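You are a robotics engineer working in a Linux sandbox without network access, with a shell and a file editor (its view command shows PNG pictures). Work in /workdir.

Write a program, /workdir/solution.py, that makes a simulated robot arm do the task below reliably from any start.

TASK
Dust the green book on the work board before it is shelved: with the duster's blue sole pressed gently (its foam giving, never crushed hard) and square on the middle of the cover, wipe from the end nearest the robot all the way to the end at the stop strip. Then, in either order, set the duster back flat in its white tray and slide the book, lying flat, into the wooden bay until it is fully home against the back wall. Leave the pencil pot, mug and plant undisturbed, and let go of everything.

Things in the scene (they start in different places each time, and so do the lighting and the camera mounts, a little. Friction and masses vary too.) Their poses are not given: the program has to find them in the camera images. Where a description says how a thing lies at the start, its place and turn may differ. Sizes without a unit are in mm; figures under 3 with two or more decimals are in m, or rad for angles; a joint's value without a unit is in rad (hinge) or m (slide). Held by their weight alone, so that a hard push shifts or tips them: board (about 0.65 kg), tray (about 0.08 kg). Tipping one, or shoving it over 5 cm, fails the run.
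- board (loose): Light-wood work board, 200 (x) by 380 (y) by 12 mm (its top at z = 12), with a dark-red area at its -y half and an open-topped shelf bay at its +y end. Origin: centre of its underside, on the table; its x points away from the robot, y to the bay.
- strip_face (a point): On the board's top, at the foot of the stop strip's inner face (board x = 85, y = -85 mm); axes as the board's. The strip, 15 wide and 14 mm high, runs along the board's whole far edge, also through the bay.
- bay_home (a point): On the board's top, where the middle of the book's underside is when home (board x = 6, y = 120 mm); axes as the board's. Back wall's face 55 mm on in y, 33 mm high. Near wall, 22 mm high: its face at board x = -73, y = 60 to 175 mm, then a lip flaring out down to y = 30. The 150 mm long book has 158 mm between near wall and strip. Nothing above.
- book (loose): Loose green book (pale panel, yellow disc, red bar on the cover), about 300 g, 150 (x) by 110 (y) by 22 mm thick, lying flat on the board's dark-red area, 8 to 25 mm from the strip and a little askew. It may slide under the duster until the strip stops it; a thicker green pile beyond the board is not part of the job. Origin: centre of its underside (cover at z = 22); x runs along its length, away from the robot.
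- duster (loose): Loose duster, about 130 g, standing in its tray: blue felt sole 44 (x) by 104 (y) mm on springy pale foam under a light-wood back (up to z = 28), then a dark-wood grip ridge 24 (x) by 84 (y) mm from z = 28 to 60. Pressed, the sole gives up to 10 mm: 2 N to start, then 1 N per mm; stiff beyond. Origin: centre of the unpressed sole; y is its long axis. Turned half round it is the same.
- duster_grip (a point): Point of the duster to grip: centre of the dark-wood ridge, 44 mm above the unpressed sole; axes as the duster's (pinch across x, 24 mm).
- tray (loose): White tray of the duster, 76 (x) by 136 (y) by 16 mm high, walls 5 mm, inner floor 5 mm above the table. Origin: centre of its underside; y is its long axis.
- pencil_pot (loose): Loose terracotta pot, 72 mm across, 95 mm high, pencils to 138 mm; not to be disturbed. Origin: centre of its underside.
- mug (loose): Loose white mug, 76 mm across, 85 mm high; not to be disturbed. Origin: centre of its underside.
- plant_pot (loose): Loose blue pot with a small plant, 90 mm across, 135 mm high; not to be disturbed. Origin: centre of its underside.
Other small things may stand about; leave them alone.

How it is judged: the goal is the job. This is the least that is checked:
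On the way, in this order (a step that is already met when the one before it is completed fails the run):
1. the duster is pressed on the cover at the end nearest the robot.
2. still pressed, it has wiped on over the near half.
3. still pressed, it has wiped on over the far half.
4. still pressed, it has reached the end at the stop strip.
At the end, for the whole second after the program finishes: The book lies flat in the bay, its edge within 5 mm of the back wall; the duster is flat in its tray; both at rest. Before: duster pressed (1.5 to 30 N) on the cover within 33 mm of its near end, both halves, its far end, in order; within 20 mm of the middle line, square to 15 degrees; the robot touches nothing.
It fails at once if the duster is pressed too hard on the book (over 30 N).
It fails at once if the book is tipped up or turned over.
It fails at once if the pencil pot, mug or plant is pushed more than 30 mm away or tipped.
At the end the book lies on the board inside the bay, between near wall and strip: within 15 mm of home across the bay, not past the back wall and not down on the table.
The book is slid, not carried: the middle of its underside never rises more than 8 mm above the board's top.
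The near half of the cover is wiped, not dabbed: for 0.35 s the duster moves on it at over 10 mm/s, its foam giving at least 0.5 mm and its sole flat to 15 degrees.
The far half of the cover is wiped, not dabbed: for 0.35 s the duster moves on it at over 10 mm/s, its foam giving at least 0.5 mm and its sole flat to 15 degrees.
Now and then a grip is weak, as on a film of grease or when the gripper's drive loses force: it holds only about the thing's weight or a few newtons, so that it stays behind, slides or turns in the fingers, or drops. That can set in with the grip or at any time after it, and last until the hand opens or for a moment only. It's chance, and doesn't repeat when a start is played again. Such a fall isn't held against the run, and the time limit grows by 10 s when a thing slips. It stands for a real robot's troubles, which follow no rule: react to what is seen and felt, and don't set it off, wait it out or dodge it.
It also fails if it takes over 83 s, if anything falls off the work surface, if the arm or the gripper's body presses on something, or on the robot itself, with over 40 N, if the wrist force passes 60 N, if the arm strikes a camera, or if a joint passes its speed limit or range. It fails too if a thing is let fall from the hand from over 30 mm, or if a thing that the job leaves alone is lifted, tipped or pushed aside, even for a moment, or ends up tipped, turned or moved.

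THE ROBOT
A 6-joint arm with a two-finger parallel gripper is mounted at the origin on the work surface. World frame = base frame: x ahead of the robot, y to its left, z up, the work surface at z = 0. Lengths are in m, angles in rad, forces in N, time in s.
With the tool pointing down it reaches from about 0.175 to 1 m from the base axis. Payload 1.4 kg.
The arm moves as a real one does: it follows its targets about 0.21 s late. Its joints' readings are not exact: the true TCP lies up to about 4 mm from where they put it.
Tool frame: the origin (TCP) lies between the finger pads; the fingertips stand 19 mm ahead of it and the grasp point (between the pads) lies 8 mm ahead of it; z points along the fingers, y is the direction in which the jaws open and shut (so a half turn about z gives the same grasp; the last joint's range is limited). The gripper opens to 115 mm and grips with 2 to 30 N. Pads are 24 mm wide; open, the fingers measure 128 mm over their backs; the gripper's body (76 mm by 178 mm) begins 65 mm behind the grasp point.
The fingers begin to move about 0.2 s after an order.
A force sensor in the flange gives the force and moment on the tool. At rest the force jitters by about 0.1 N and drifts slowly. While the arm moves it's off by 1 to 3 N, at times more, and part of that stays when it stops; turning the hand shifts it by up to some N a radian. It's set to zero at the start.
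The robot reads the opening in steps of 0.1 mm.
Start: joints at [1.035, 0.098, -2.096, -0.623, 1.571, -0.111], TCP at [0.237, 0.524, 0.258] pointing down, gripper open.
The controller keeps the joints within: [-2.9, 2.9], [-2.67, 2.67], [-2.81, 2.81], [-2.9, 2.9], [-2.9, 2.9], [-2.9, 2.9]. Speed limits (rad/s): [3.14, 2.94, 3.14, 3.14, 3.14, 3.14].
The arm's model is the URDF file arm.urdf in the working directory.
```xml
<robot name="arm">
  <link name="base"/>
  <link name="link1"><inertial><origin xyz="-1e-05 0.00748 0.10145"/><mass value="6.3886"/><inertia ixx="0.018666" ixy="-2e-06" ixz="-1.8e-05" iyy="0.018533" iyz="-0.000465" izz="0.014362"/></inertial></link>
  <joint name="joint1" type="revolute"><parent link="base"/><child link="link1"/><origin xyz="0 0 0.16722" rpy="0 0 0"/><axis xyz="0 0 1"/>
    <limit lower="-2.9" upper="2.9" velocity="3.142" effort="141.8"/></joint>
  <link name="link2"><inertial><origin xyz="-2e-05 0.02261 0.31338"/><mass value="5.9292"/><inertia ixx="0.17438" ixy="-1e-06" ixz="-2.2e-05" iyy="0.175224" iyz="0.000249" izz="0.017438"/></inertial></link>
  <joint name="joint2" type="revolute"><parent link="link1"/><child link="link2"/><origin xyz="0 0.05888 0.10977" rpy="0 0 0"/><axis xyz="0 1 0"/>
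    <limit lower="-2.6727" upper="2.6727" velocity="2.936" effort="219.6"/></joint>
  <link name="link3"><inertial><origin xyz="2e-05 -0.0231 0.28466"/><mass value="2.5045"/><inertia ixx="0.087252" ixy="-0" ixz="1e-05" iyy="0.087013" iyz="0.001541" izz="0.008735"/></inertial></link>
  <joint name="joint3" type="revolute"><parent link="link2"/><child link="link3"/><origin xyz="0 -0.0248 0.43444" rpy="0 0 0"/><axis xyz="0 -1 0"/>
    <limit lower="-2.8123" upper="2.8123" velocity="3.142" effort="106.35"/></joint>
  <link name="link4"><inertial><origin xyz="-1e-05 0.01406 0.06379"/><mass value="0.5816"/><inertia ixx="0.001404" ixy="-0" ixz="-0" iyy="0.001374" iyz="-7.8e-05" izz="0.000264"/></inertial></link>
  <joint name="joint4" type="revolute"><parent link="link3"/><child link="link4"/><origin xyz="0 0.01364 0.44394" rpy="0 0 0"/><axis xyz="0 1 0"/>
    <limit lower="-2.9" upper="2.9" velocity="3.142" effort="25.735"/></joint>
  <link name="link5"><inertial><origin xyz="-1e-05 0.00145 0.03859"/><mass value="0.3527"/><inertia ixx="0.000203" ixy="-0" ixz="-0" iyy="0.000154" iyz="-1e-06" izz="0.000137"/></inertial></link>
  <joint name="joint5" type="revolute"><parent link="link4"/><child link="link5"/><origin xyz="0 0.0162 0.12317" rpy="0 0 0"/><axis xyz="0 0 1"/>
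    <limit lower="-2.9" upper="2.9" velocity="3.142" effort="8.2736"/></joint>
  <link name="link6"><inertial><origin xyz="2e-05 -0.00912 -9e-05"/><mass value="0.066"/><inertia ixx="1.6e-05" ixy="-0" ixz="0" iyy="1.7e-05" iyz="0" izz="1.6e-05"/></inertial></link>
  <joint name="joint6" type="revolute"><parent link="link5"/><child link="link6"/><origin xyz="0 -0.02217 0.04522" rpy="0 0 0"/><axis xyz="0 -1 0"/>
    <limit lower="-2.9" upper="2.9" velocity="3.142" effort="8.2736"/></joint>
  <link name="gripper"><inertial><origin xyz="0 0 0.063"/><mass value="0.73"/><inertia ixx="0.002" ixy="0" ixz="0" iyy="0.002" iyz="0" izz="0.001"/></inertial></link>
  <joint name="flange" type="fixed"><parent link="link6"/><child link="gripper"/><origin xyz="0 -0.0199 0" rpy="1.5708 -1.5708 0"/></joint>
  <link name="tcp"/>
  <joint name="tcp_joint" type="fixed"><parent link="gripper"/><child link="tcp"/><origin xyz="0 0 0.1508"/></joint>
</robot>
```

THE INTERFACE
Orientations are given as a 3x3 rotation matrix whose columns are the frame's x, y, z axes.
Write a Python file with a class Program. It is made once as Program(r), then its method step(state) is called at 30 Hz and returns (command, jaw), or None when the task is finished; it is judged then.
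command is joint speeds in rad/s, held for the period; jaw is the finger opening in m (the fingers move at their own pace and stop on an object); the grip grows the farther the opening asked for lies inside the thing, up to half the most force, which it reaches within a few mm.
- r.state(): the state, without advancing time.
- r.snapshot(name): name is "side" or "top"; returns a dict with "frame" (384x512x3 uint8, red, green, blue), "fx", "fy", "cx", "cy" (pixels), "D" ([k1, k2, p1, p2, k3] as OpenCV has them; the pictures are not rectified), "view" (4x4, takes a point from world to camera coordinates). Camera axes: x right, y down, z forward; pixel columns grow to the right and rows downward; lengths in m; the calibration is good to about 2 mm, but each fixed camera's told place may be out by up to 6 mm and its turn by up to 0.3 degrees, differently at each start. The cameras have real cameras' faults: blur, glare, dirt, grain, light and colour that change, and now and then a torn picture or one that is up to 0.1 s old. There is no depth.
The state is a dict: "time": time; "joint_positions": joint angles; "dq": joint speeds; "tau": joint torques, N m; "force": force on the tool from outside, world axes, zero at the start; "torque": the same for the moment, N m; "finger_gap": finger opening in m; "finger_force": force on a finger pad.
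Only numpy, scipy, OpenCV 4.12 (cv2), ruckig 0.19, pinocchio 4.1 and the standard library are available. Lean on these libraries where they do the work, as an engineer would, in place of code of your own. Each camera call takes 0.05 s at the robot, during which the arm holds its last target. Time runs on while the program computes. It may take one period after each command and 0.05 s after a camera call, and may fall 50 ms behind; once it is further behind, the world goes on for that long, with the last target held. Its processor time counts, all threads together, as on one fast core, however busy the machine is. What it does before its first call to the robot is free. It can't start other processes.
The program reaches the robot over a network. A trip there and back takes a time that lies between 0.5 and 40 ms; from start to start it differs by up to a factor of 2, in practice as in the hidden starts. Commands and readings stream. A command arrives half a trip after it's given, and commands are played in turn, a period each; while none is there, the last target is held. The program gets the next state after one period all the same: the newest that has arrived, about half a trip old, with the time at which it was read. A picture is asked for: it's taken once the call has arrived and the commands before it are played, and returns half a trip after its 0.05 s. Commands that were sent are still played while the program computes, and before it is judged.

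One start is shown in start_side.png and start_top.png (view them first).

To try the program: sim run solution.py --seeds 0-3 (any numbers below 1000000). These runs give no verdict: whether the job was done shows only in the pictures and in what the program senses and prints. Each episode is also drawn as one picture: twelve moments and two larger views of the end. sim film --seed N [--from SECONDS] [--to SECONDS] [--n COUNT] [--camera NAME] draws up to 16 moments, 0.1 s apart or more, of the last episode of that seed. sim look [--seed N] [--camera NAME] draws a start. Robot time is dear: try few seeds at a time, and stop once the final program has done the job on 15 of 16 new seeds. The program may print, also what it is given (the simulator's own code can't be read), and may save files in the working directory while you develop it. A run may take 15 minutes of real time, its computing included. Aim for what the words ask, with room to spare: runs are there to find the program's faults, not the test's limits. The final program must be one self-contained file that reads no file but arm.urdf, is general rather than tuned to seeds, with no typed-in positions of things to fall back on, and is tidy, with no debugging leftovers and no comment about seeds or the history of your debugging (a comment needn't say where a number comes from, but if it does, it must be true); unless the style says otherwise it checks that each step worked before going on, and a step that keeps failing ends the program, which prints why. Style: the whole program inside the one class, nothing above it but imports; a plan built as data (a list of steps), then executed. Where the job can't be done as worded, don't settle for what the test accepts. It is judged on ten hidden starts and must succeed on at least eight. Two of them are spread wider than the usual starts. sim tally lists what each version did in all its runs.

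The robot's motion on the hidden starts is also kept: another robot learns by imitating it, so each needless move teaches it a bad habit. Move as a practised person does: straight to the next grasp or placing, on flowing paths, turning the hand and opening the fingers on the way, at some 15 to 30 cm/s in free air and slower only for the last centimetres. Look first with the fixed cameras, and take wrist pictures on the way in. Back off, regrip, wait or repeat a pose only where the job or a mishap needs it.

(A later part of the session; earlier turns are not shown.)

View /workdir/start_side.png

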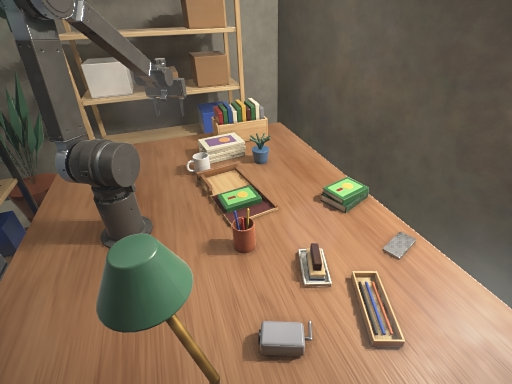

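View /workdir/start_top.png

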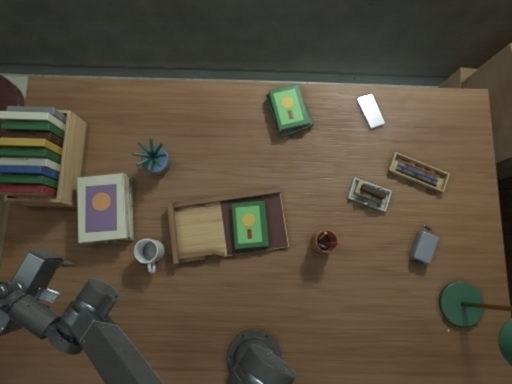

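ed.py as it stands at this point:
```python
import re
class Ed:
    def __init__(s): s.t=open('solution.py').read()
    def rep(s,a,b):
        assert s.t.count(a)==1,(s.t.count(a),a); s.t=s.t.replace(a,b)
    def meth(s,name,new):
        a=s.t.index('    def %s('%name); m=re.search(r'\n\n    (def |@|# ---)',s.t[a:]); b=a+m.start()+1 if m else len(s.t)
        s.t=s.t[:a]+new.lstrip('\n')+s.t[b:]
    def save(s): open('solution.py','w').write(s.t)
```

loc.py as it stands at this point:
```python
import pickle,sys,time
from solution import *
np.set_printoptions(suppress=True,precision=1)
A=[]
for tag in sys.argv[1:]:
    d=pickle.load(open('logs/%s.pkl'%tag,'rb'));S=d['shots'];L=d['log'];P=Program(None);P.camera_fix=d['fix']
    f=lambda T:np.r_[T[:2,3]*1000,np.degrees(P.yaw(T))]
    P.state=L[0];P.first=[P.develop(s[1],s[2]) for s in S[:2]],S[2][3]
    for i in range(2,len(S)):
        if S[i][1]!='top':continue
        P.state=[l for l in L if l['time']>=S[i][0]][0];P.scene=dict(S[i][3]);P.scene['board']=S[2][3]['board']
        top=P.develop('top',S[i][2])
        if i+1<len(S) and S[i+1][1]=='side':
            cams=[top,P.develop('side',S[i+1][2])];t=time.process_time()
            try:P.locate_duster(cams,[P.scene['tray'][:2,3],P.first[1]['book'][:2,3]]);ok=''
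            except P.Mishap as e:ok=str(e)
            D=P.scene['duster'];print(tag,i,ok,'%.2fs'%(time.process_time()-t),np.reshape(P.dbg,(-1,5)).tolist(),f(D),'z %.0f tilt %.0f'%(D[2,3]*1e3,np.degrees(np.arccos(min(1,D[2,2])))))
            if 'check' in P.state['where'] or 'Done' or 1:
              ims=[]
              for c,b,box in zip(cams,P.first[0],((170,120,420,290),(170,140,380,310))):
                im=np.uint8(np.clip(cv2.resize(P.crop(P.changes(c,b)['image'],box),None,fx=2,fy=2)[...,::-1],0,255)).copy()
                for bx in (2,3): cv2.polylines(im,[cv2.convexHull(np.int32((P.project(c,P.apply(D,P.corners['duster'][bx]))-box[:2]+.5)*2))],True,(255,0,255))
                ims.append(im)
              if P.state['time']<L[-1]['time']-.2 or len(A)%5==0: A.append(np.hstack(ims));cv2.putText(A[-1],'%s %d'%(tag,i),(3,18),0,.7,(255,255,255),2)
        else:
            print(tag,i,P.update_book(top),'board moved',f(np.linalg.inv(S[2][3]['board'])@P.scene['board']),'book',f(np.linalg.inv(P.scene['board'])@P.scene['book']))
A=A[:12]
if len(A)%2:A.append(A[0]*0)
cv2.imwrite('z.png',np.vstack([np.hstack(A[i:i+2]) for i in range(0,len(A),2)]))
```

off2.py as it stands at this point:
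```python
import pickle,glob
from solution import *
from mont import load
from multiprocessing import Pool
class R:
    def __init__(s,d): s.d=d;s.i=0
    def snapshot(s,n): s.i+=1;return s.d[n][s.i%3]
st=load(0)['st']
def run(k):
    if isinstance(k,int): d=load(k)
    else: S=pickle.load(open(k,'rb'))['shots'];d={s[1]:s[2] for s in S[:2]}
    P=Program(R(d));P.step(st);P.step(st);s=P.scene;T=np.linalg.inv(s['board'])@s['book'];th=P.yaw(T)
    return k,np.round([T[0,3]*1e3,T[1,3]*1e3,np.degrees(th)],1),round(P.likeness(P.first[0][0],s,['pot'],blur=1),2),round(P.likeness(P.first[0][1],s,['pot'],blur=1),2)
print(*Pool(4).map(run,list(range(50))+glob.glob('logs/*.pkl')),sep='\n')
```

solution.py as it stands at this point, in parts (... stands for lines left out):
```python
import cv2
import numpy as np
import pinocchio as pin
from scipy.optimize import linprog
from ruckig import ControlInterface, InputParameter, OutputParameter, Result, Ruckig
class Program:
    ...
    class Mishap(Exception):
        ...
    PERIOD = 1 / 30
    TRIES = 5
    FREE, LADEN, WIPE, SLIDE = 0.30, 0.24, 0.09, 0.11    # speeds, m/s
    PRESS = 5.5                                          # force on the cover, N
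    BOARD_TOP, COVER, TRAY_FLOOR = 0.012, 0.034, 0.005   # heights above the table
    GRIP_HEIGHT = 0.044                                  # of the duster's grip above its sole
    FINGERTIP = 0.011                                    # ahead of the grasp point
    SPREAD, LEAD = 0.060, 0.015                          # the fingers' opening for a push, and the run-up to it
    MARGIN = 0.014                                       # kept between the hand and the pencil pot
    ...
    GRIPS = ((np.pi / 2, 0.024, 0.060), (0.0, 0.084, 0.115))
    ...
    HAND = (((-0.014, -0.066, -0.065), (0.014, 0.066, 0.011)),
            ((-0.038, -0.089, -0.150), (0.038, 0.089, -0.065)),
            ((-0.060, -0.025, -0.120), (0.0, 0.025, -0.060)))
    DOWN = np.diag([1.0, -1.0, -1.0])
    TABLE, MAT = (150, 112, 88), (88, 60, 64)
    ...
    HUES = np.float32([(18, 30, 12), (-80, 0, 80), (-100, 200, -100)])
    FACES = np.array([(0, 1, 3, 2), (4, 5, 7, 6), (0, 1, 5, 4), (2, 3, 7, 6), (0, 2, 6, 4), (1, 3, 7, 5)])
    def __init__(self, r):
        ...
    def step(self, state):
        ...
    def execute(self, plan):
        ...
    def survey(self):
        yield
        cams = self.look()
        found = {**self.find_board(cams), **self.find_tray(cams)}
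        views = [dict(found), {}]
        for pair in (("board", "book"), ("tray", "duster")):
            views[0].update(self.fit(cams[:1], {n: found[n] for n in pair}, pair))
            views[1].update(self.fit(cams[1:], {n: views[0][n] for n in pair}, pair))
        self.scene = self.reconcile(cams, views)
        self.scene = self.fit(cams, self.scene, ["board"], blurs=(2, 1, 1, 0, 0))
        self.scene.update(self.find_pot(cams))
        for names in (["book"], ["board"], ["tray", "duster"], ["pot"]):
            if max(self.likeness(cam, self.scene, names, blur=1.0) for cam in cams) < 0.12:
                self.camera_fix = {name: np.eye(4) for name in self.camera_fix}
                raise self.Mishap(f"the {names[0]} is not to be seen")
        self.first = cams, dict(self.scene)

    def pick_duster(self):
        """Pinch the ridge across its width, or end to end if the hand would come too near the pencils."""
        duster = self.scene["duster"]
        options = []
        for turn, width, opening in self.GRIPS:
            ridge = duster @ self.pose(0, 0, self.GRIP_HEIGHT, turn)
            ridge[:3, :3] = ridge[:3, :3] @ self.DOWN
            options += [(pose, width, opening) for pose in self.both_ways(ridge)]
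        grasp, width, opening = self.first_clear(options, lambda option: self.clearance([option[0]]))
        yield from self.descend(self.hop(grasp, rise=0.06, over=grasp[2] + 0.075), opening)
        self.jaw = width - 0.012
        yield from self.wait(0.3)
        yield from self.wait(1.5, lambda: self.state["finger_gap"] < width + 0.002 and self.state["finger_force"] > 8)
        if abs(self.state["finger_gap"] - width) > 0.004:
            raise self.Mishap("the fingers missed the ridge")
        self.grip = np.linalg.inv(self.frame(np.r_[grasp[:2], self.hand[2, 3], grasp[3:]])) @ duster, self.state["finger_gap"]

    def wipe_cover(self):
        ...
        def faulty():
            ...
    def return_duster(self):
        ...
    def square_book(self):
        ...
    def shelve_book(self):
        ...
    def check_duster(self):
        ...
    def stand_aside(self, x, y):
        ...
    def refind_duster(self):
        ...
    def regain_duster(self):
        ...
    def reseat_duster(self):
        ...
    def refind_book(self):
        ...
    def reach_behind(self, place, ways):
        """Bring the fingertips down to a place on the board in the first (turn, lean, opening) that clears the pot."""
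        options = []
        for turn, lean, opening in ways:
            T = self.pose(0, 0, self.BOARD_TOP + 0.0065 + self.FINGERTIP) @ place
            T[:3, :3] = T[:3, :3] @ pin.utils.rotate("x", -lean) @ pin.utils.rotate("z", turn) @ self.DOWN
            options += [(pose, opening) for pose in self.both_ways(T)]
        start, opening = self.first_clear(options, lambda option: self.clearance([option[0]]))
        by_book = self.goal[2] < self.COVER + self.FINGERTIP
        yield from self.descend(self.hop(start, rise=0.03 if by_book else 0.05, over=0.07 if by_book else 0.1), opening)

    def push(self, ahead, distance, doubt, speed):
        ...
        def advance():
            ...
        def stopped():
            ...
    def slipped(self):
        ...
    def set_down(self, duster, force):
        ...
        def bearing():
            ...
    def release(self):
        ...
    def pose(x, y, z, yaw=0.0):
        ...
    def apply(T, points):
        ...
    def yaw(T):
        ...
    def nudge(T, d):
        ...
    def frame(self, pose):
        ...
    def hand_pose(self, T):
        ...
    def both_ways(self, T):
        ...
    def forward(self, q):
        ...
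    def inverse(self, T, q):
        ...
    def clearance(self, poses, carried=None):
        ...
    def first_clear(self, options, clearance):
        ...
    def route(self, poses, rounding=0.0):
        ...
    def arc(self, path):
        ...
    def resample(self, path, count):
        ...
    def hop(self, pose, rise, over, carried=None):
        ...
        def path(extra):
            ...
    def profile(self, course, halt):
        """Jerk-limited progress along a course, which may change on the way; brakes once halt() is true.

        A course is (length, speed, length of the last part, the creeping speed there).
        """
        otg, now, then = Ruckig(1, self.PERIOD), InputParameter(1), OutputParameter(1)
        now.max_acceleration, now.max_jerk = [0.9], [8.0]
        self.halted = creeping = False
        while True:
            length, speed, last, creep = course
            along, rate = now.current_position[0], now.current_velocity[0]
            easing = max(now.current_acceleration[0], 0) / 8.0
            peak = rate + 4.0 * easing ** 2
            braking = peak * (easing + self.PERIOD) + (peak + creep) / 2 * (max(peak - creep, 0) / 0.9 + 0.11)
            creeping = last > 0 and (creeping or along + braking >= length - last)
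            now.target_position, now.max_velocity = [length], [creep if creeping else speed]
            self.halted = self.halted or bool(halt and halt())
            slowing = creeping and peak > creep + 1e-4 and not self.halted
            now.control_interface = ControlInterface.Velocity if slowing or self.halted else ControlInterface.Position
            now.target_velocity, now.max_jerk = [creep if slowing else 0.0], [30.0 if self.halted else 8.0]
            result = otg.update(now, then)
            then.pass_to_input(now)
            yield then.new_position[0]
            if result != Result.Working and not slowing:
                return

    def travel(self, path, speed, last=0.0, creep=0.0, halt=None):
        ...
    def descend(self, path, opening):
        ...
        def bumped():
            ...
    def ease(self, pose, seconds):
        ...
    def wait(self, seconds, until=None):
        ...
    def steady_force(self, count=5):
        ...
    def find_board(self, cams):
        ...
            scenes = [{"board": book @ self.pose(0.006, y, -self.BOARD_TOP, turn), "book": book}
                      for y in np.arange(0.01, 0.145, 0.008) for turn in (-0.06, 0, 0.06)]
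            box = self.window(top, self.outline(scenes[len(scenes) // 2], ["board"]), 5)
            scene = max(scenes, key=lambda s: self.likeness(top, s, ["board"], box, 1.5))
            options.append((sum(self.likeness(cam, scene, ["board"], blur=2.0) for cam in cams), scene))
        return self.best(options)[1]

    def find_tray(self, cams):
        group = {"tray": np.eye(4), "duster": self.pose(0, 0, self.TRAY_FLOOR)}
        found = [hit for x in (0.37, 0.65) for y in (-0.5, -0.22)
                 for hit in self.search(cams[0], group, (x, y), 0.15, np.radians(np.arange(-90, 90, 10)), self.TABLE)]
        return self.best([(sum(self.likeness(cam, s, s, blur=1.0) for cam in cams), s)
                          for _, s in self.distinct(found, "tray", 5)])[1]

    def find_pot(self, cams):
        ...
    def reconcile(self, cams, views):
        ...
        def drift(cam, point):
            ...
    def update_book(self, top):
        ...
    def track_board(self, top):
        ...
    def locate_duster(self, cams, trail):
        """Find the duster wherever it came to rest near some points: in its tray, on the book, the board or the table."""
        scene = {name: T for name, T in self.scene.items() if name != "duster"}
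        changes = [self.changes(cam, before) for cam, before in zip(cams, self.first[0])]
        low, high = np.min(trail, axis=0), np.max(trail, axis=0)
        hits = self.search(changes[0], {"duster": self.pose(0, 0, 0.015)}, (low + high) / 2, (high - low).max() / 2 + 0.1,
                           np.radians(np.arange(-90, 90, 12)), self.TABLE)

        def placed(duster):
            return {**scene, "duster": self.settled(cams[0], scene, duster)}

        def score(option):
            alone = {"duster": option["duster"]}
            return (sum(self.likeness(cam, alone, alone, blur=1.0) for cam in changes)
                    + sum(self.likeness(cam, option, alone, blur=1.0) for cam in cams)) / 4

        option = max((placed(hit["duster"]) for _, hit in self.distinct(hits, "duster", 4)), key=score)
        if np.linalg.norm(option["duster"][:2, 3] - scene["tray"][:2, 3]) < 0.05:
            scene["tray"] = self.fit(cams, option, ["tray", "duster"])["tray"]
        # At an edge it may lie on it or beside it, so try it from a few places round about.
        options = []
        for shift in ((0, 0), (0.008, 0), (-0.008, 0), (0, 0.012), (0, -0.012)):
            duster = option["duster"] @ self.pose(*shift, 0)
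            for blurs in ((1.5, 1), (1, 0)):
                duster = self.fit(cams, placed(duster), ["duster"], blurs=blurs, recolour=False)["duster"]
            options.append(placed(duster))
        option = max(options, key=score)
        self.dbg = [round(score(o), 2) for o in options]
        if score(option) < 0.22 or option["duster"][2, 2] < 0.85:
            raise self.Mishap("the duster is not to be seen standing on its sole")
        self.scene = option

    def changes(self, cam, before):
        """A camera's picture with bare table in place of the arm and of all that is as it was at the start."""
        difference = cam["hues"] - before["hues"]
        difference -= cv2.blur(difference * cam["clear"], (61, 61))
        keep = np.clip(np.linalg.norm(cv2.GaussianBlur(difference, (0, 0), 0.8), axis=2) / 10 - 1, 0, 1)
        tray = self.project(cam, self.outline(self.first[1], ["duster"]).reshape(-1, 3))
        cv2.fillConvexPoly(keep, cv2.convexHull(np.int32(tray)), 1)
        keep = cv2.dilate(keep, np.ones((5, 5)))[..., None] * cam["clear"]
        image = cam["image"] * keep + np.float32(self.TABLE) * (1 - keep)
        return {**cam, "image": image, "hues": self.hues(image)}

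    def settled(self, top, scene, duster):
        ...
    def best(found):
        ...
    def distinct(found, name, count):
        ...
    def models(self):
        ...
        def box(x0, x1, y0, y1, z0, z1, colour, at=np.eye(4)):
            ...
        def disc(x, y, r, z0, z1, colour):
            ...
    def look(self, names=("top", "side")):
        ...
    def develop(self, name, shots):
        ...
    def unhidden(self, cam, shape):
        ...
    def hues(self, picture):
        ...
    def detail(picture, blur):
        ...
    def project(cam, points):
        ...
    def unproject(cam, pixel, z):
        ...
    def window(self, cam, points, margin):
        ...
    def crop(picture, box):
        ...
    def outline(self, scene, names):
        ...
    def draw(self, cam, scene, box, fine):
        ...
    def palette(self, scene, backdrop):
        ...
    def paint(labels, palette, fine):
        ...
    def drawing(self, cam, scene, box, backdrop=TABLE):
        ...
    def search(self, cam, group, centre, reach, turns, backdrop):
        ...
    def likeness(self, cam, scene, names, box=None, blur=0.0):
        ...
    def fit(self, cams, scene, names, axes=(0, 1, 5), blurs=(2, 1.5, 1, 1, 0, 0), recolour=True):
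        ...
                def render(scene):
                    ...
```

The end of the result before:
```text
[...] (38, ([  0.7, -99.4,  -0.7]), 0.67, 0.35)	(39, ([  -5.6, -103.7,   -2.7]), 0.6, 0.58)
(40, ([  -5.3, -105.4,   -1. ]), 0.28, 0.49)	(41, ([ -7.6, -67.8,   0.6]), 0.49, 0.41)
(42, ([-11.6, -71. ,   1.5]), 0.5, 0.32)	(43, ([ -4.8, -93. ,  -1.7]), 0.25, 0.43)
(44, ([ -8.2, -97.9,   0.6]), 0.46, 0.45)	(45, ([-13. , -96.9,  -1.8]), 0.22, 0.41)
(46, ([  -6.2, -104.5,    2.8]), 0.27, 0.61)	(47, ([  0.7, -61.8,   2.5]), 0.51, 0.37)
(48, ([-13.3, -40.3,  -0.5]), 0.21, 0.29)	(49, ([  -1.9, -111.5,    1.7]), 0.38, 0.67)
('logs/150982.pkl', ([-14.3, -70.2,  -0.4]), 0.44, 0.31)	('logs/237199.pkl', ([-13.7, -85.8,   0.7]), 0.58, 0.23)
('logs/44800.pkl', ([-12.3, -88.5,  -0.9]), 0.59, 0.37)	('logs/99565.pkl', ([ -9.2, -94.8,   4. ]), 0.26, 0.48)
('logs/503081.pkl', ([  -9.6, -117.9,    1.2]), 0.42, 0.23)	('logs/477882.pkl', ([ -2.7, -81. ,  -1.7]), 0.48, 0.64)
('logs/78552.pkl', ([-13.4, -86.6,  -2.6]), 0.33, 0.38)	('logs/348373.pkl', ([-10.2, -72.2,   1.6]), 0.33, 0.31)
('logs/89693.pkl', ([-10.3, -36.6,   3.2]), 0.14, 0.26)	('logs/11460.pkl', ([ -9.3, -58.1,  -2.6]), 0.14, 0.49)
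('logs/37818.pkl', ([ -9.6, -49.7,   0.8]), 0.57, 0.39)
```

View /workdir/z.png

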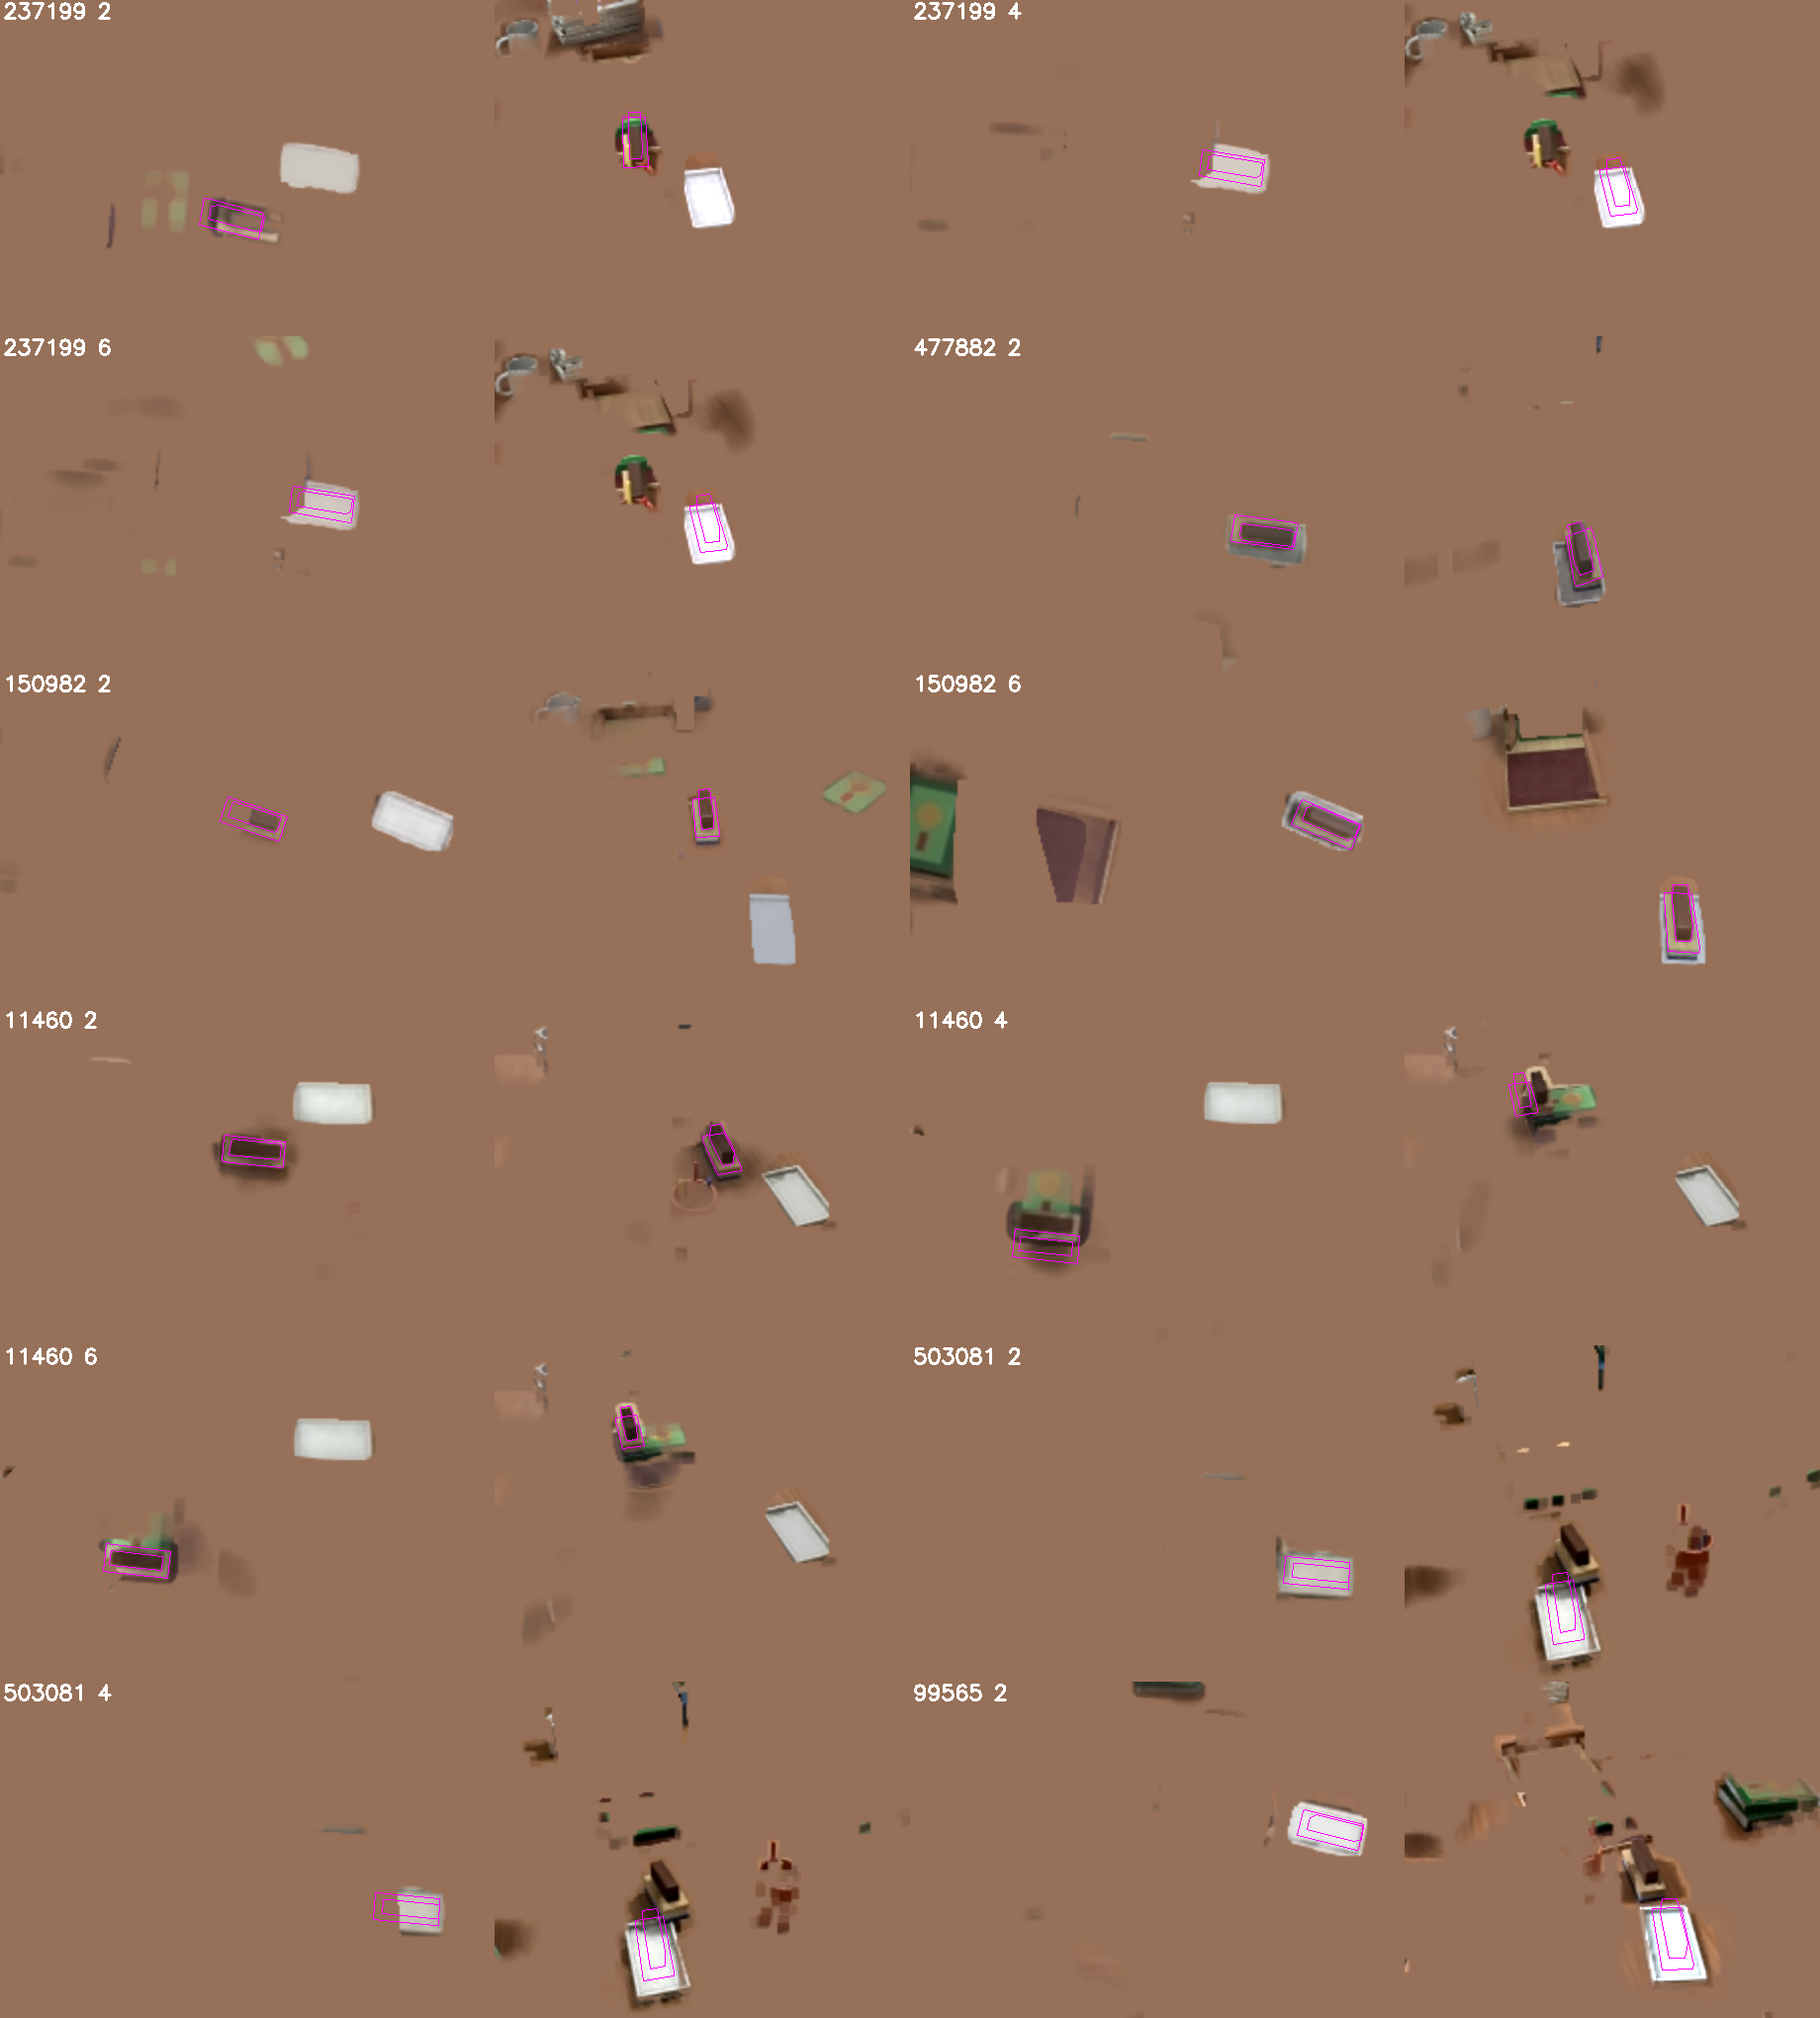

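```bash
cd /workdir; python3 - <<'E'
from ed import Ed
e=Ed()
e.rep("keep = cv2.dilate(keep, np.ones((5, 5)))[..., None]","keep = cv2.morphologyEx(keep, cv2.MORPH_CLOSE, np.ones((5, 5)))[..., None]")
a=e.t.index("        low, high = np.min(trail");b=e.t.index("        def placed(")
e.t=e.t[:a]+'''        spots = np.linspace(trail[0], trail[1], 1 + round(np.linalg.norm(trail[1] - trail[0]) / 0.07))
        turns = np.radians(np.arange(-90, 90, 12))
        guesses = []
        for cam in changes:
            hits = [hit for spot in spots for hit in self.search(cam, {"duster": self.pose(0, 0, 0.015)}, spot, 0.08, turns, self.TABLE)]
            guesses += [hit["duster"] for _, hit in self.distinct(hits, "duster", 4)]

'''+e.t[b:]
e.rep('''        option = max((placed(hit["duster"]) for _, hit in self.distinct(hits, "duster", 4)), key=score)
''','''        def fitted(duster, pictures, context):
            for blurs in ((2, 1.5), (1, 1)):
                option = placed(duster) if context else {"duster": placed(duster)["duster"]}
                duster = self.fit(pictures, option, ["duster"], blurs=blurs, recolour=False)["duster"]
            return placed(duster)

        option = max((fitted(duster, changes, False) for duster in guesses), key=score)
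''')
a=e.t.index("        options = []\n        for shift in");b=e.t.index("        self.dbg")
e.t=e.t[:a]+'''        shifts = ((0, 0), (0.008, 0), (-0.008, 0), (0, 0.012), (0, -0.012))
        options = [option] + [fitted(option["duster"] @ self.pose(*shift, 0), cams, True) for shift in shifts]
        option = max(options, key=score)
'''+e.t[b:]
e.rep('''            along, rate = now''','''            if last:
                speed = min(speed, creep + 2 * max(length - last, 0))
            along, rate = now''')
e.save()
E
python3 - <<'E'
from solution import *
P=Program(None);rng=np.random.default_rng(0);w=[];C=[]
for i in range(2000):
    c=[rng.uniform(.005,.4),rng.choice([.3,.24,.11,.04]),rng.uniform(.01,.022),0];c[3]=min(c[1],rng.choice([.07,.025,.018]))
    s=np.array(list(P.profile(c,None)));v=np.diff(s,prepend=0)*30;w.append((s.max()-c[0],-v.min(),abs(s[-1]-c[0]),(v[s>c[0]-c[2]+.003]/c[3]).max()));C.append(c)
print(np.max(w,0),[C[i] for i in np.argmax(w,0)])
import pickle
d=pickle.load(open('logs/477882.pkl','rb'));S=d['shots'];P.camera_fix=d['fix'];P.state=d['log'][0];s={n:S[2][3][n] for n in('board','book')};A=[]
for i in(0,1):
    c=P.develop(S[i][1],S[i][2]);m=P.project(c,s['board'][:3,3]).astype(int);box=np.r_[m-(70,45),m+(70,45)]
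    a=P.crop(c['image'],box);b=P.paint(P.draw(c,s,box,3),P.palette(s,P.TABLE),3)
    A.append(cv2.resize(np.hstack([a,b]),None,fx=5,fy=5,interpolation=2))
cv2.imwrite('z2.png',np.uint8(np.clip(np.vstack(A)[...,::-1],0,255)))
E
sed -i 's/np.reshape(P.dbg,(-1,5)).tolist()/P.dbg/' loc.py; OMP_NUM_THREADS=1 python3 loc.py 237199 477882 150982 11460 89693 503081 99565 | grep -v board
```

View /workdir/z2.png

```text
[3.36897883e-04 5.48286902e-03 4.85722573e-16 1.54541293e+00] [[0.09960603741154325, np.float64(0.3), 0.01450770790846305, np.float64(0.07)], [0.09960603741154325, np.float64(0.3), 0.01450770790846305, np.float64(0.07)], [0.016385320260272434, np.float64(0.3), 0.013421445626973484, np.float64(0.018)], [0.12254596658739506, np.float64(0.3), 0.020177876178153087, np.float64(0.07)]]
237199 2  0.57s [0.37, 0.51, 0.37, 0.5, 0.51, 0.51] [ 414.6 -109.3  -11.3] z 7 tilt 8
237199 4  0.55s [0.25, 0.22, 0.21, 0.2, 0.22, 0.19] [420.3 -96.2  -5.8] z 8 tilt 9
237199 6  0.64s [0.27, 0.22, 0.19, 0.29, 0.22, 0.17] [ 534.6 -265.3  -15. ] z 16 tilt 0
237199 10  0.64s [0.58, 0.58, 0.57, 0.58, 0.58, 0.58] [ 509.9 -238.4  -12.5] z 5 tilt 0
477882 2  0.72s [0.49, 0.54, 0.53, 0.54, 0.54, 0.52] [ 424.  -275.    -7.8] z 11 tilt 6
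477882 6  0.70s [0.53, 0.6, 0.6, 0.61, 0.61, 0.55] [ 418.3 -296.5   -9.3] z 5 tilt 0
150982 2  0.70s [0.8, 0.79, 0.79, 0.79, 0.79, 0.79] [ 522.1 -108.4  -16.4] z 0 tilt 0
150982 6  0.79s [0.72, 0.7, 0.69, 0.69, 0.7, 0.69] [ 521.3 -382.1  -22.7] z 5 tilt 0
11460 2  0.60s [0.67, 0.67, 0.66, 0.67, 0.59, 0.66] [ 548.6 -133.4   -5.1] z -0 tilt 0
11460 4  0.62s [0.68, 0.68, 0.68, 0.68, 0.68, 0.68] [417.9  60.8  -4.9] z 34 tilt 1
11460 6  0.60s [0.72, 0.72, 0.72, 0.73, 0.72, 0.72] [418.2  60.5  -5.5] z 34 tilt 1
89693 4  0.61s [0.49, 0.48, 0.48, 0.48, 0.49, 0.48] [ 548.3 -188.3   -8. ] z 5 tilt 0
503081 2  0.63s [0.55, 0.56, 0.58, 0.54, 0.55, 0.56] [ 412.3 -246.     3.6] z 9 tilt 11
503081 4  0.64s [0.26, 0.26, 0.26, 0.27, 0.26, 0.26] [ 415.5 -252.2    5.2] z 10 tilt 11
503081 6  0.65s [0.27, 0.27, 0.3, 0.3, 0.27, 0.28] [ 418.2 -250.8    2.4] z 9 tilt 11
99565 2  0.67s [0.53, 0.53, 0.52, 0.53, 0.56, 0.55] [ 532.8 -256.9   -2.9] z 0 tilt 0
```

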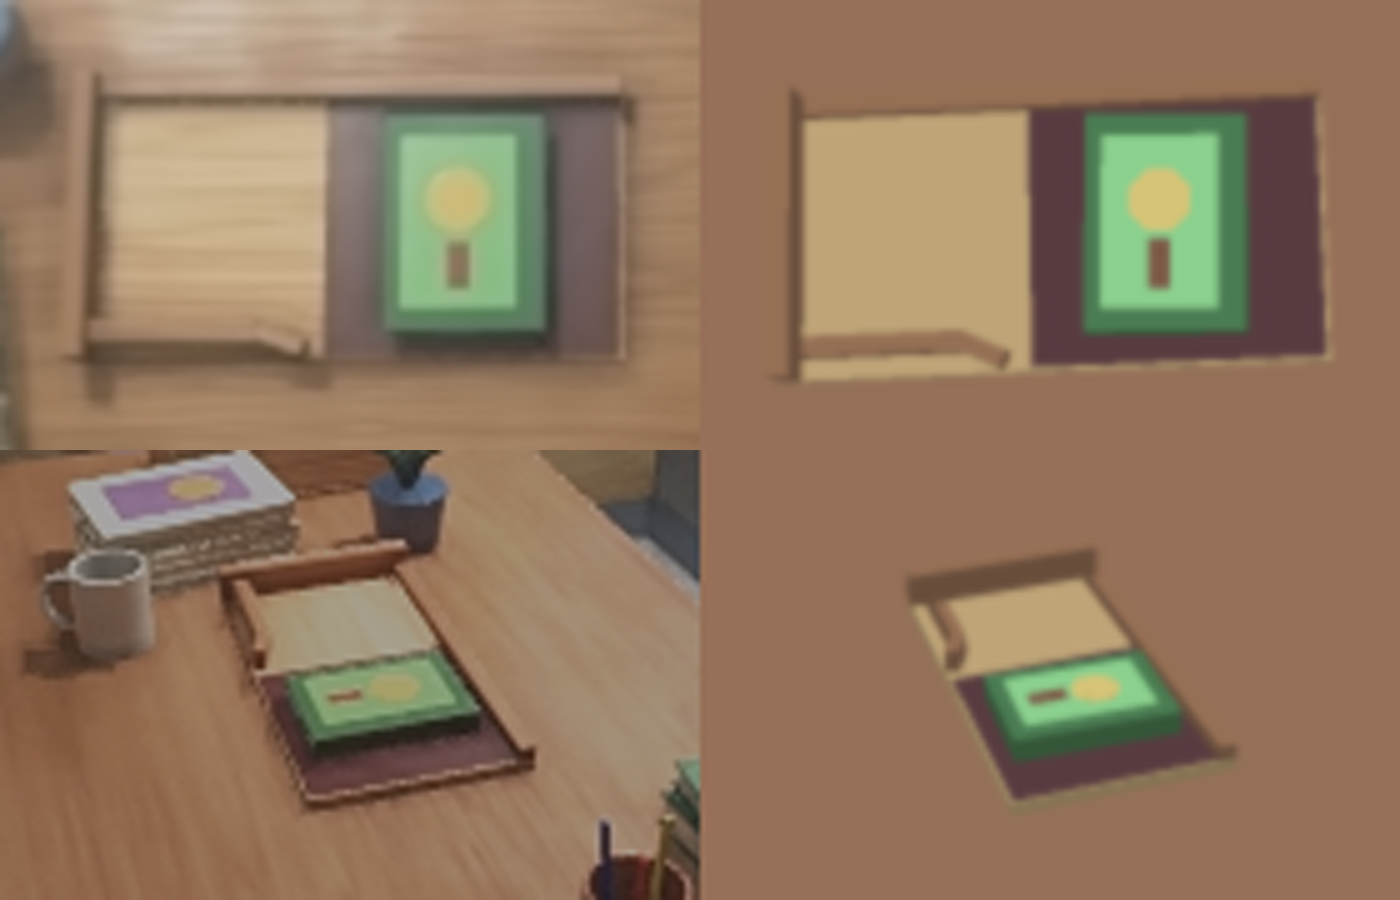

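```bash
cd /workdir; python3 - <<'E'
from ed import Ed
e=Ed()
e.rep("score(option) < 0.22","score(option) < 0.33")
e.rep("        self.dbg = [round(score(o), 2) for o in options]\n","")
e.rep('''        self.scene = self.fit(cams, self.scene, ["board"], blurs=(2, 1, 1, 0, 0))
''','''        self.scene["board"] = self.true_up(cams[0], self.scene)
        self.scene = self.fit(cams, self.scene, ["board"], axes=(0, 1), blurs=(2, 1, 1, 0, 0))
''')
e.rep('''    def find_tray(''','''    def true_up(self, cam, scene):
        """The board turned so that its edges run along its axes. Shadows mislead a fit, but they run the same way."""
        x, y = np.meshgrid(np.arange(-0.104, 0.104, 0.002), np.arange(-0.196, 0.196, 0.002))
        grid = np.dstack([x, y, np.full_like(x, self.BOARD_TOP)])
        on_book = self.apply(np.linalg.inv(scene["book"]) @ scene["board"], grid)[..., :2]
        bare = np.any(np.abs(on_book) > (0.088, 0.075), axis=2)
        brightness = cv2.GaussianBlur(cam["hues"][..., 0], (0, 0), 0.6)

        def sharpness(board):
            flat = cv2.remap(brightness, np.float32(self.project(cam, self.apply(board, grid))), None, cv2.INTER_LINEAR)
            return sum(np.sum((np.gradient(flat, axis=a) * bare).sum(1 - a) ** 2) for a in (0, 1))

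        return max((scene["board"] @ self.pose(0, 0, 0, turn) for turn in np.radians(np.arange(-4, 4.1, 0.2))), key=sharpness)

    def find_tray(''')
e.save()
s=open('off2.py').read()
s=s.replace("    return k,np.round([T","    return k,round(np.degrees(P.yaw(P.true_up(P.first[0][1],s))-P.yaw(s['board'])),1),np.round([T").replace(",round(P.likeness(P.first[0][0],s,['pot'],blur=1),2),round(P.likeness(P.first[0][1],s,['pot'],blur=1),2)","")
open('off2.py','w').write(s)
E
OMP_NUM_THREADS=1 python3 off2.py | sed 's/array//;s/np.float64//' | paste - - -
```

```text
(0, (0.8), ([-11.8, -34.6,   1.7]))	(1, (0.4), ([-10.2, -81.1,   0.3]))	(2, (0.8), ([ -6.9, -40.3,  -2.3]))
(3, (0.4), ([-14.7, -87.8,  -3.2]))	(4, (0.2), ([-13.3, -86.8,  -1.8]))	(5, (0.4), ([-12.4, -64.6,  -2.2]))
(6, (-0.4), ([  2.1, -70.9,  -1. ]))	(7, (0.0), ([-11.5, -64.7,  -3.3]))	(8, (0.2), ([ -1.2, -28.1,  -0.1]))
(9, (0.0), ([-12.3, -41.9,   2.5]))	(10, (0.4), ([ -9. , -90.6,   3.1]))	(11, (0.4), ([-11.6, -57.6,  -2.9]))
(12, (0.6), ([ -7.8, -77.3,   3.4]))	(13, (0.2), ([-11.2, -96. ,   0.7]))	(14, (-0.2), ([-11.7, -64.4,   1.7]))
(15, (0.0), ([ -2.7, -59.9,  -0.7]))	(16, (0.2), ([-14.2, -65.1,   1.5]))	(17, (0.0), ([  -8. , -102.7,    3.3]))
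(18, (0.2), ([ -4.8, -97.7,   1.1]))	(19, (0.0), ([  -7. , -111.7,    0.7]))	(20, (0.4), ([ -4.4, -70.1,   3.2]))
(21, (0.2), ([ -7.2, -61.1,  -2.2]))	(22, (-0.4), ([ -8.5, -67. ,   3.9]))	(23, (0.2), ([ -4.1, -70.6,  -2.8]))
(24, (0.6), ([-10.8, -92.5,  -2.6]))	(25, (-1.2), ([-13.8, -72.5,   2.1]))	(26, (-0.2), ([ -9.6, -72.4,  -1.5]))
(27, (-0.4), ([ -1.5, -19.5,  -2.1]))	(28, (0.2), ([ -9.5, -91.1,  -0.7]))	(29, (-0.4), ([-12.4, -89.2,   4.1]))
(30, (0.2), ([  1.8, -58. ,  -2.6]))	(31, (0.0), ([ -7.9, -54.9,  -1.2]))	(32, (0.8), ([-14.8, -78.8,   2. ]))
(33, (0.0), ([-10.1, -76.1,   1. ]))	(34, (-0.4), ([ -8.8, -66.1,   3.9]))	(35, (-0.4), ([-13.2, -99.7,   3.7]))
(36, (0.0), ([ -4.7, -49.4,   4.5]))	(37, (0.6), ([  -8. , -114.6,   -2.6]))	(38, (-0.4), ([  0.9, -99.5,  -0.1]))
(39, (-0.2), ([  -5. , -103.6,   -2.3]))	(40, (0.0), ([  -4.8, -105.3,   -0.7]))	(41, (0.4), ([ -6.6, -68.3,   1.5]))
(42, (-0.2), ([-11.7, -71.1,   2.8]))	(43, (0.0), ([ -4.4, -93.1,  -1.2]))	(44, (0.4), ([ -7.2, -97.9,   1.2]))
(45, (0.2), ([-12.3, -97. ,  -0.8]))	(46, (0.2), ([  -6.3, -104.6,    2.8]))	(47, (0.6), ([  0.9, -61.9,   3.4]))
(48, (0.8), ([-13.2, -41.3,   0.9]))	(49, (0.2), ([   4. , -111.9,    4.1]))	('logs/150982.pkl', (-0.8), ([-14.4, -70.6,  -0. ]))
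('logs/237199.pkl', (-0.8), ([-14. , -85.8,   0.6]))	('logs/44800.pkl', (-0.4), ([-11.3, -88.6,  -0.2]))	('logs/99565.pkl', (-0.4), ([ -8.1, -95. ,   4.6]))
('logs/503081.pkl', (-2.2), ([ -11.9, -117.6,    1.3]))	('logs/477882.pkl', (0.2), ([ -1.4, -81.3,   0.9]))	('logs/78552.pkl', (0.2), ([-13.3, -86.7,  -1.8]))
('logs/348373.pkl', (-0.6), ([-10.1, -72.1,   1.7]))	('logs/89693.pkl', (0.4), ([-10.1, -36.6,   3.4]))	('logs/11460.pkl', (0.4), ([ -8.8, -58.3,  -1.9]))
('logs/37818.pkl', (0.4), ([ -9.5, -49.9,   1.6]))
```

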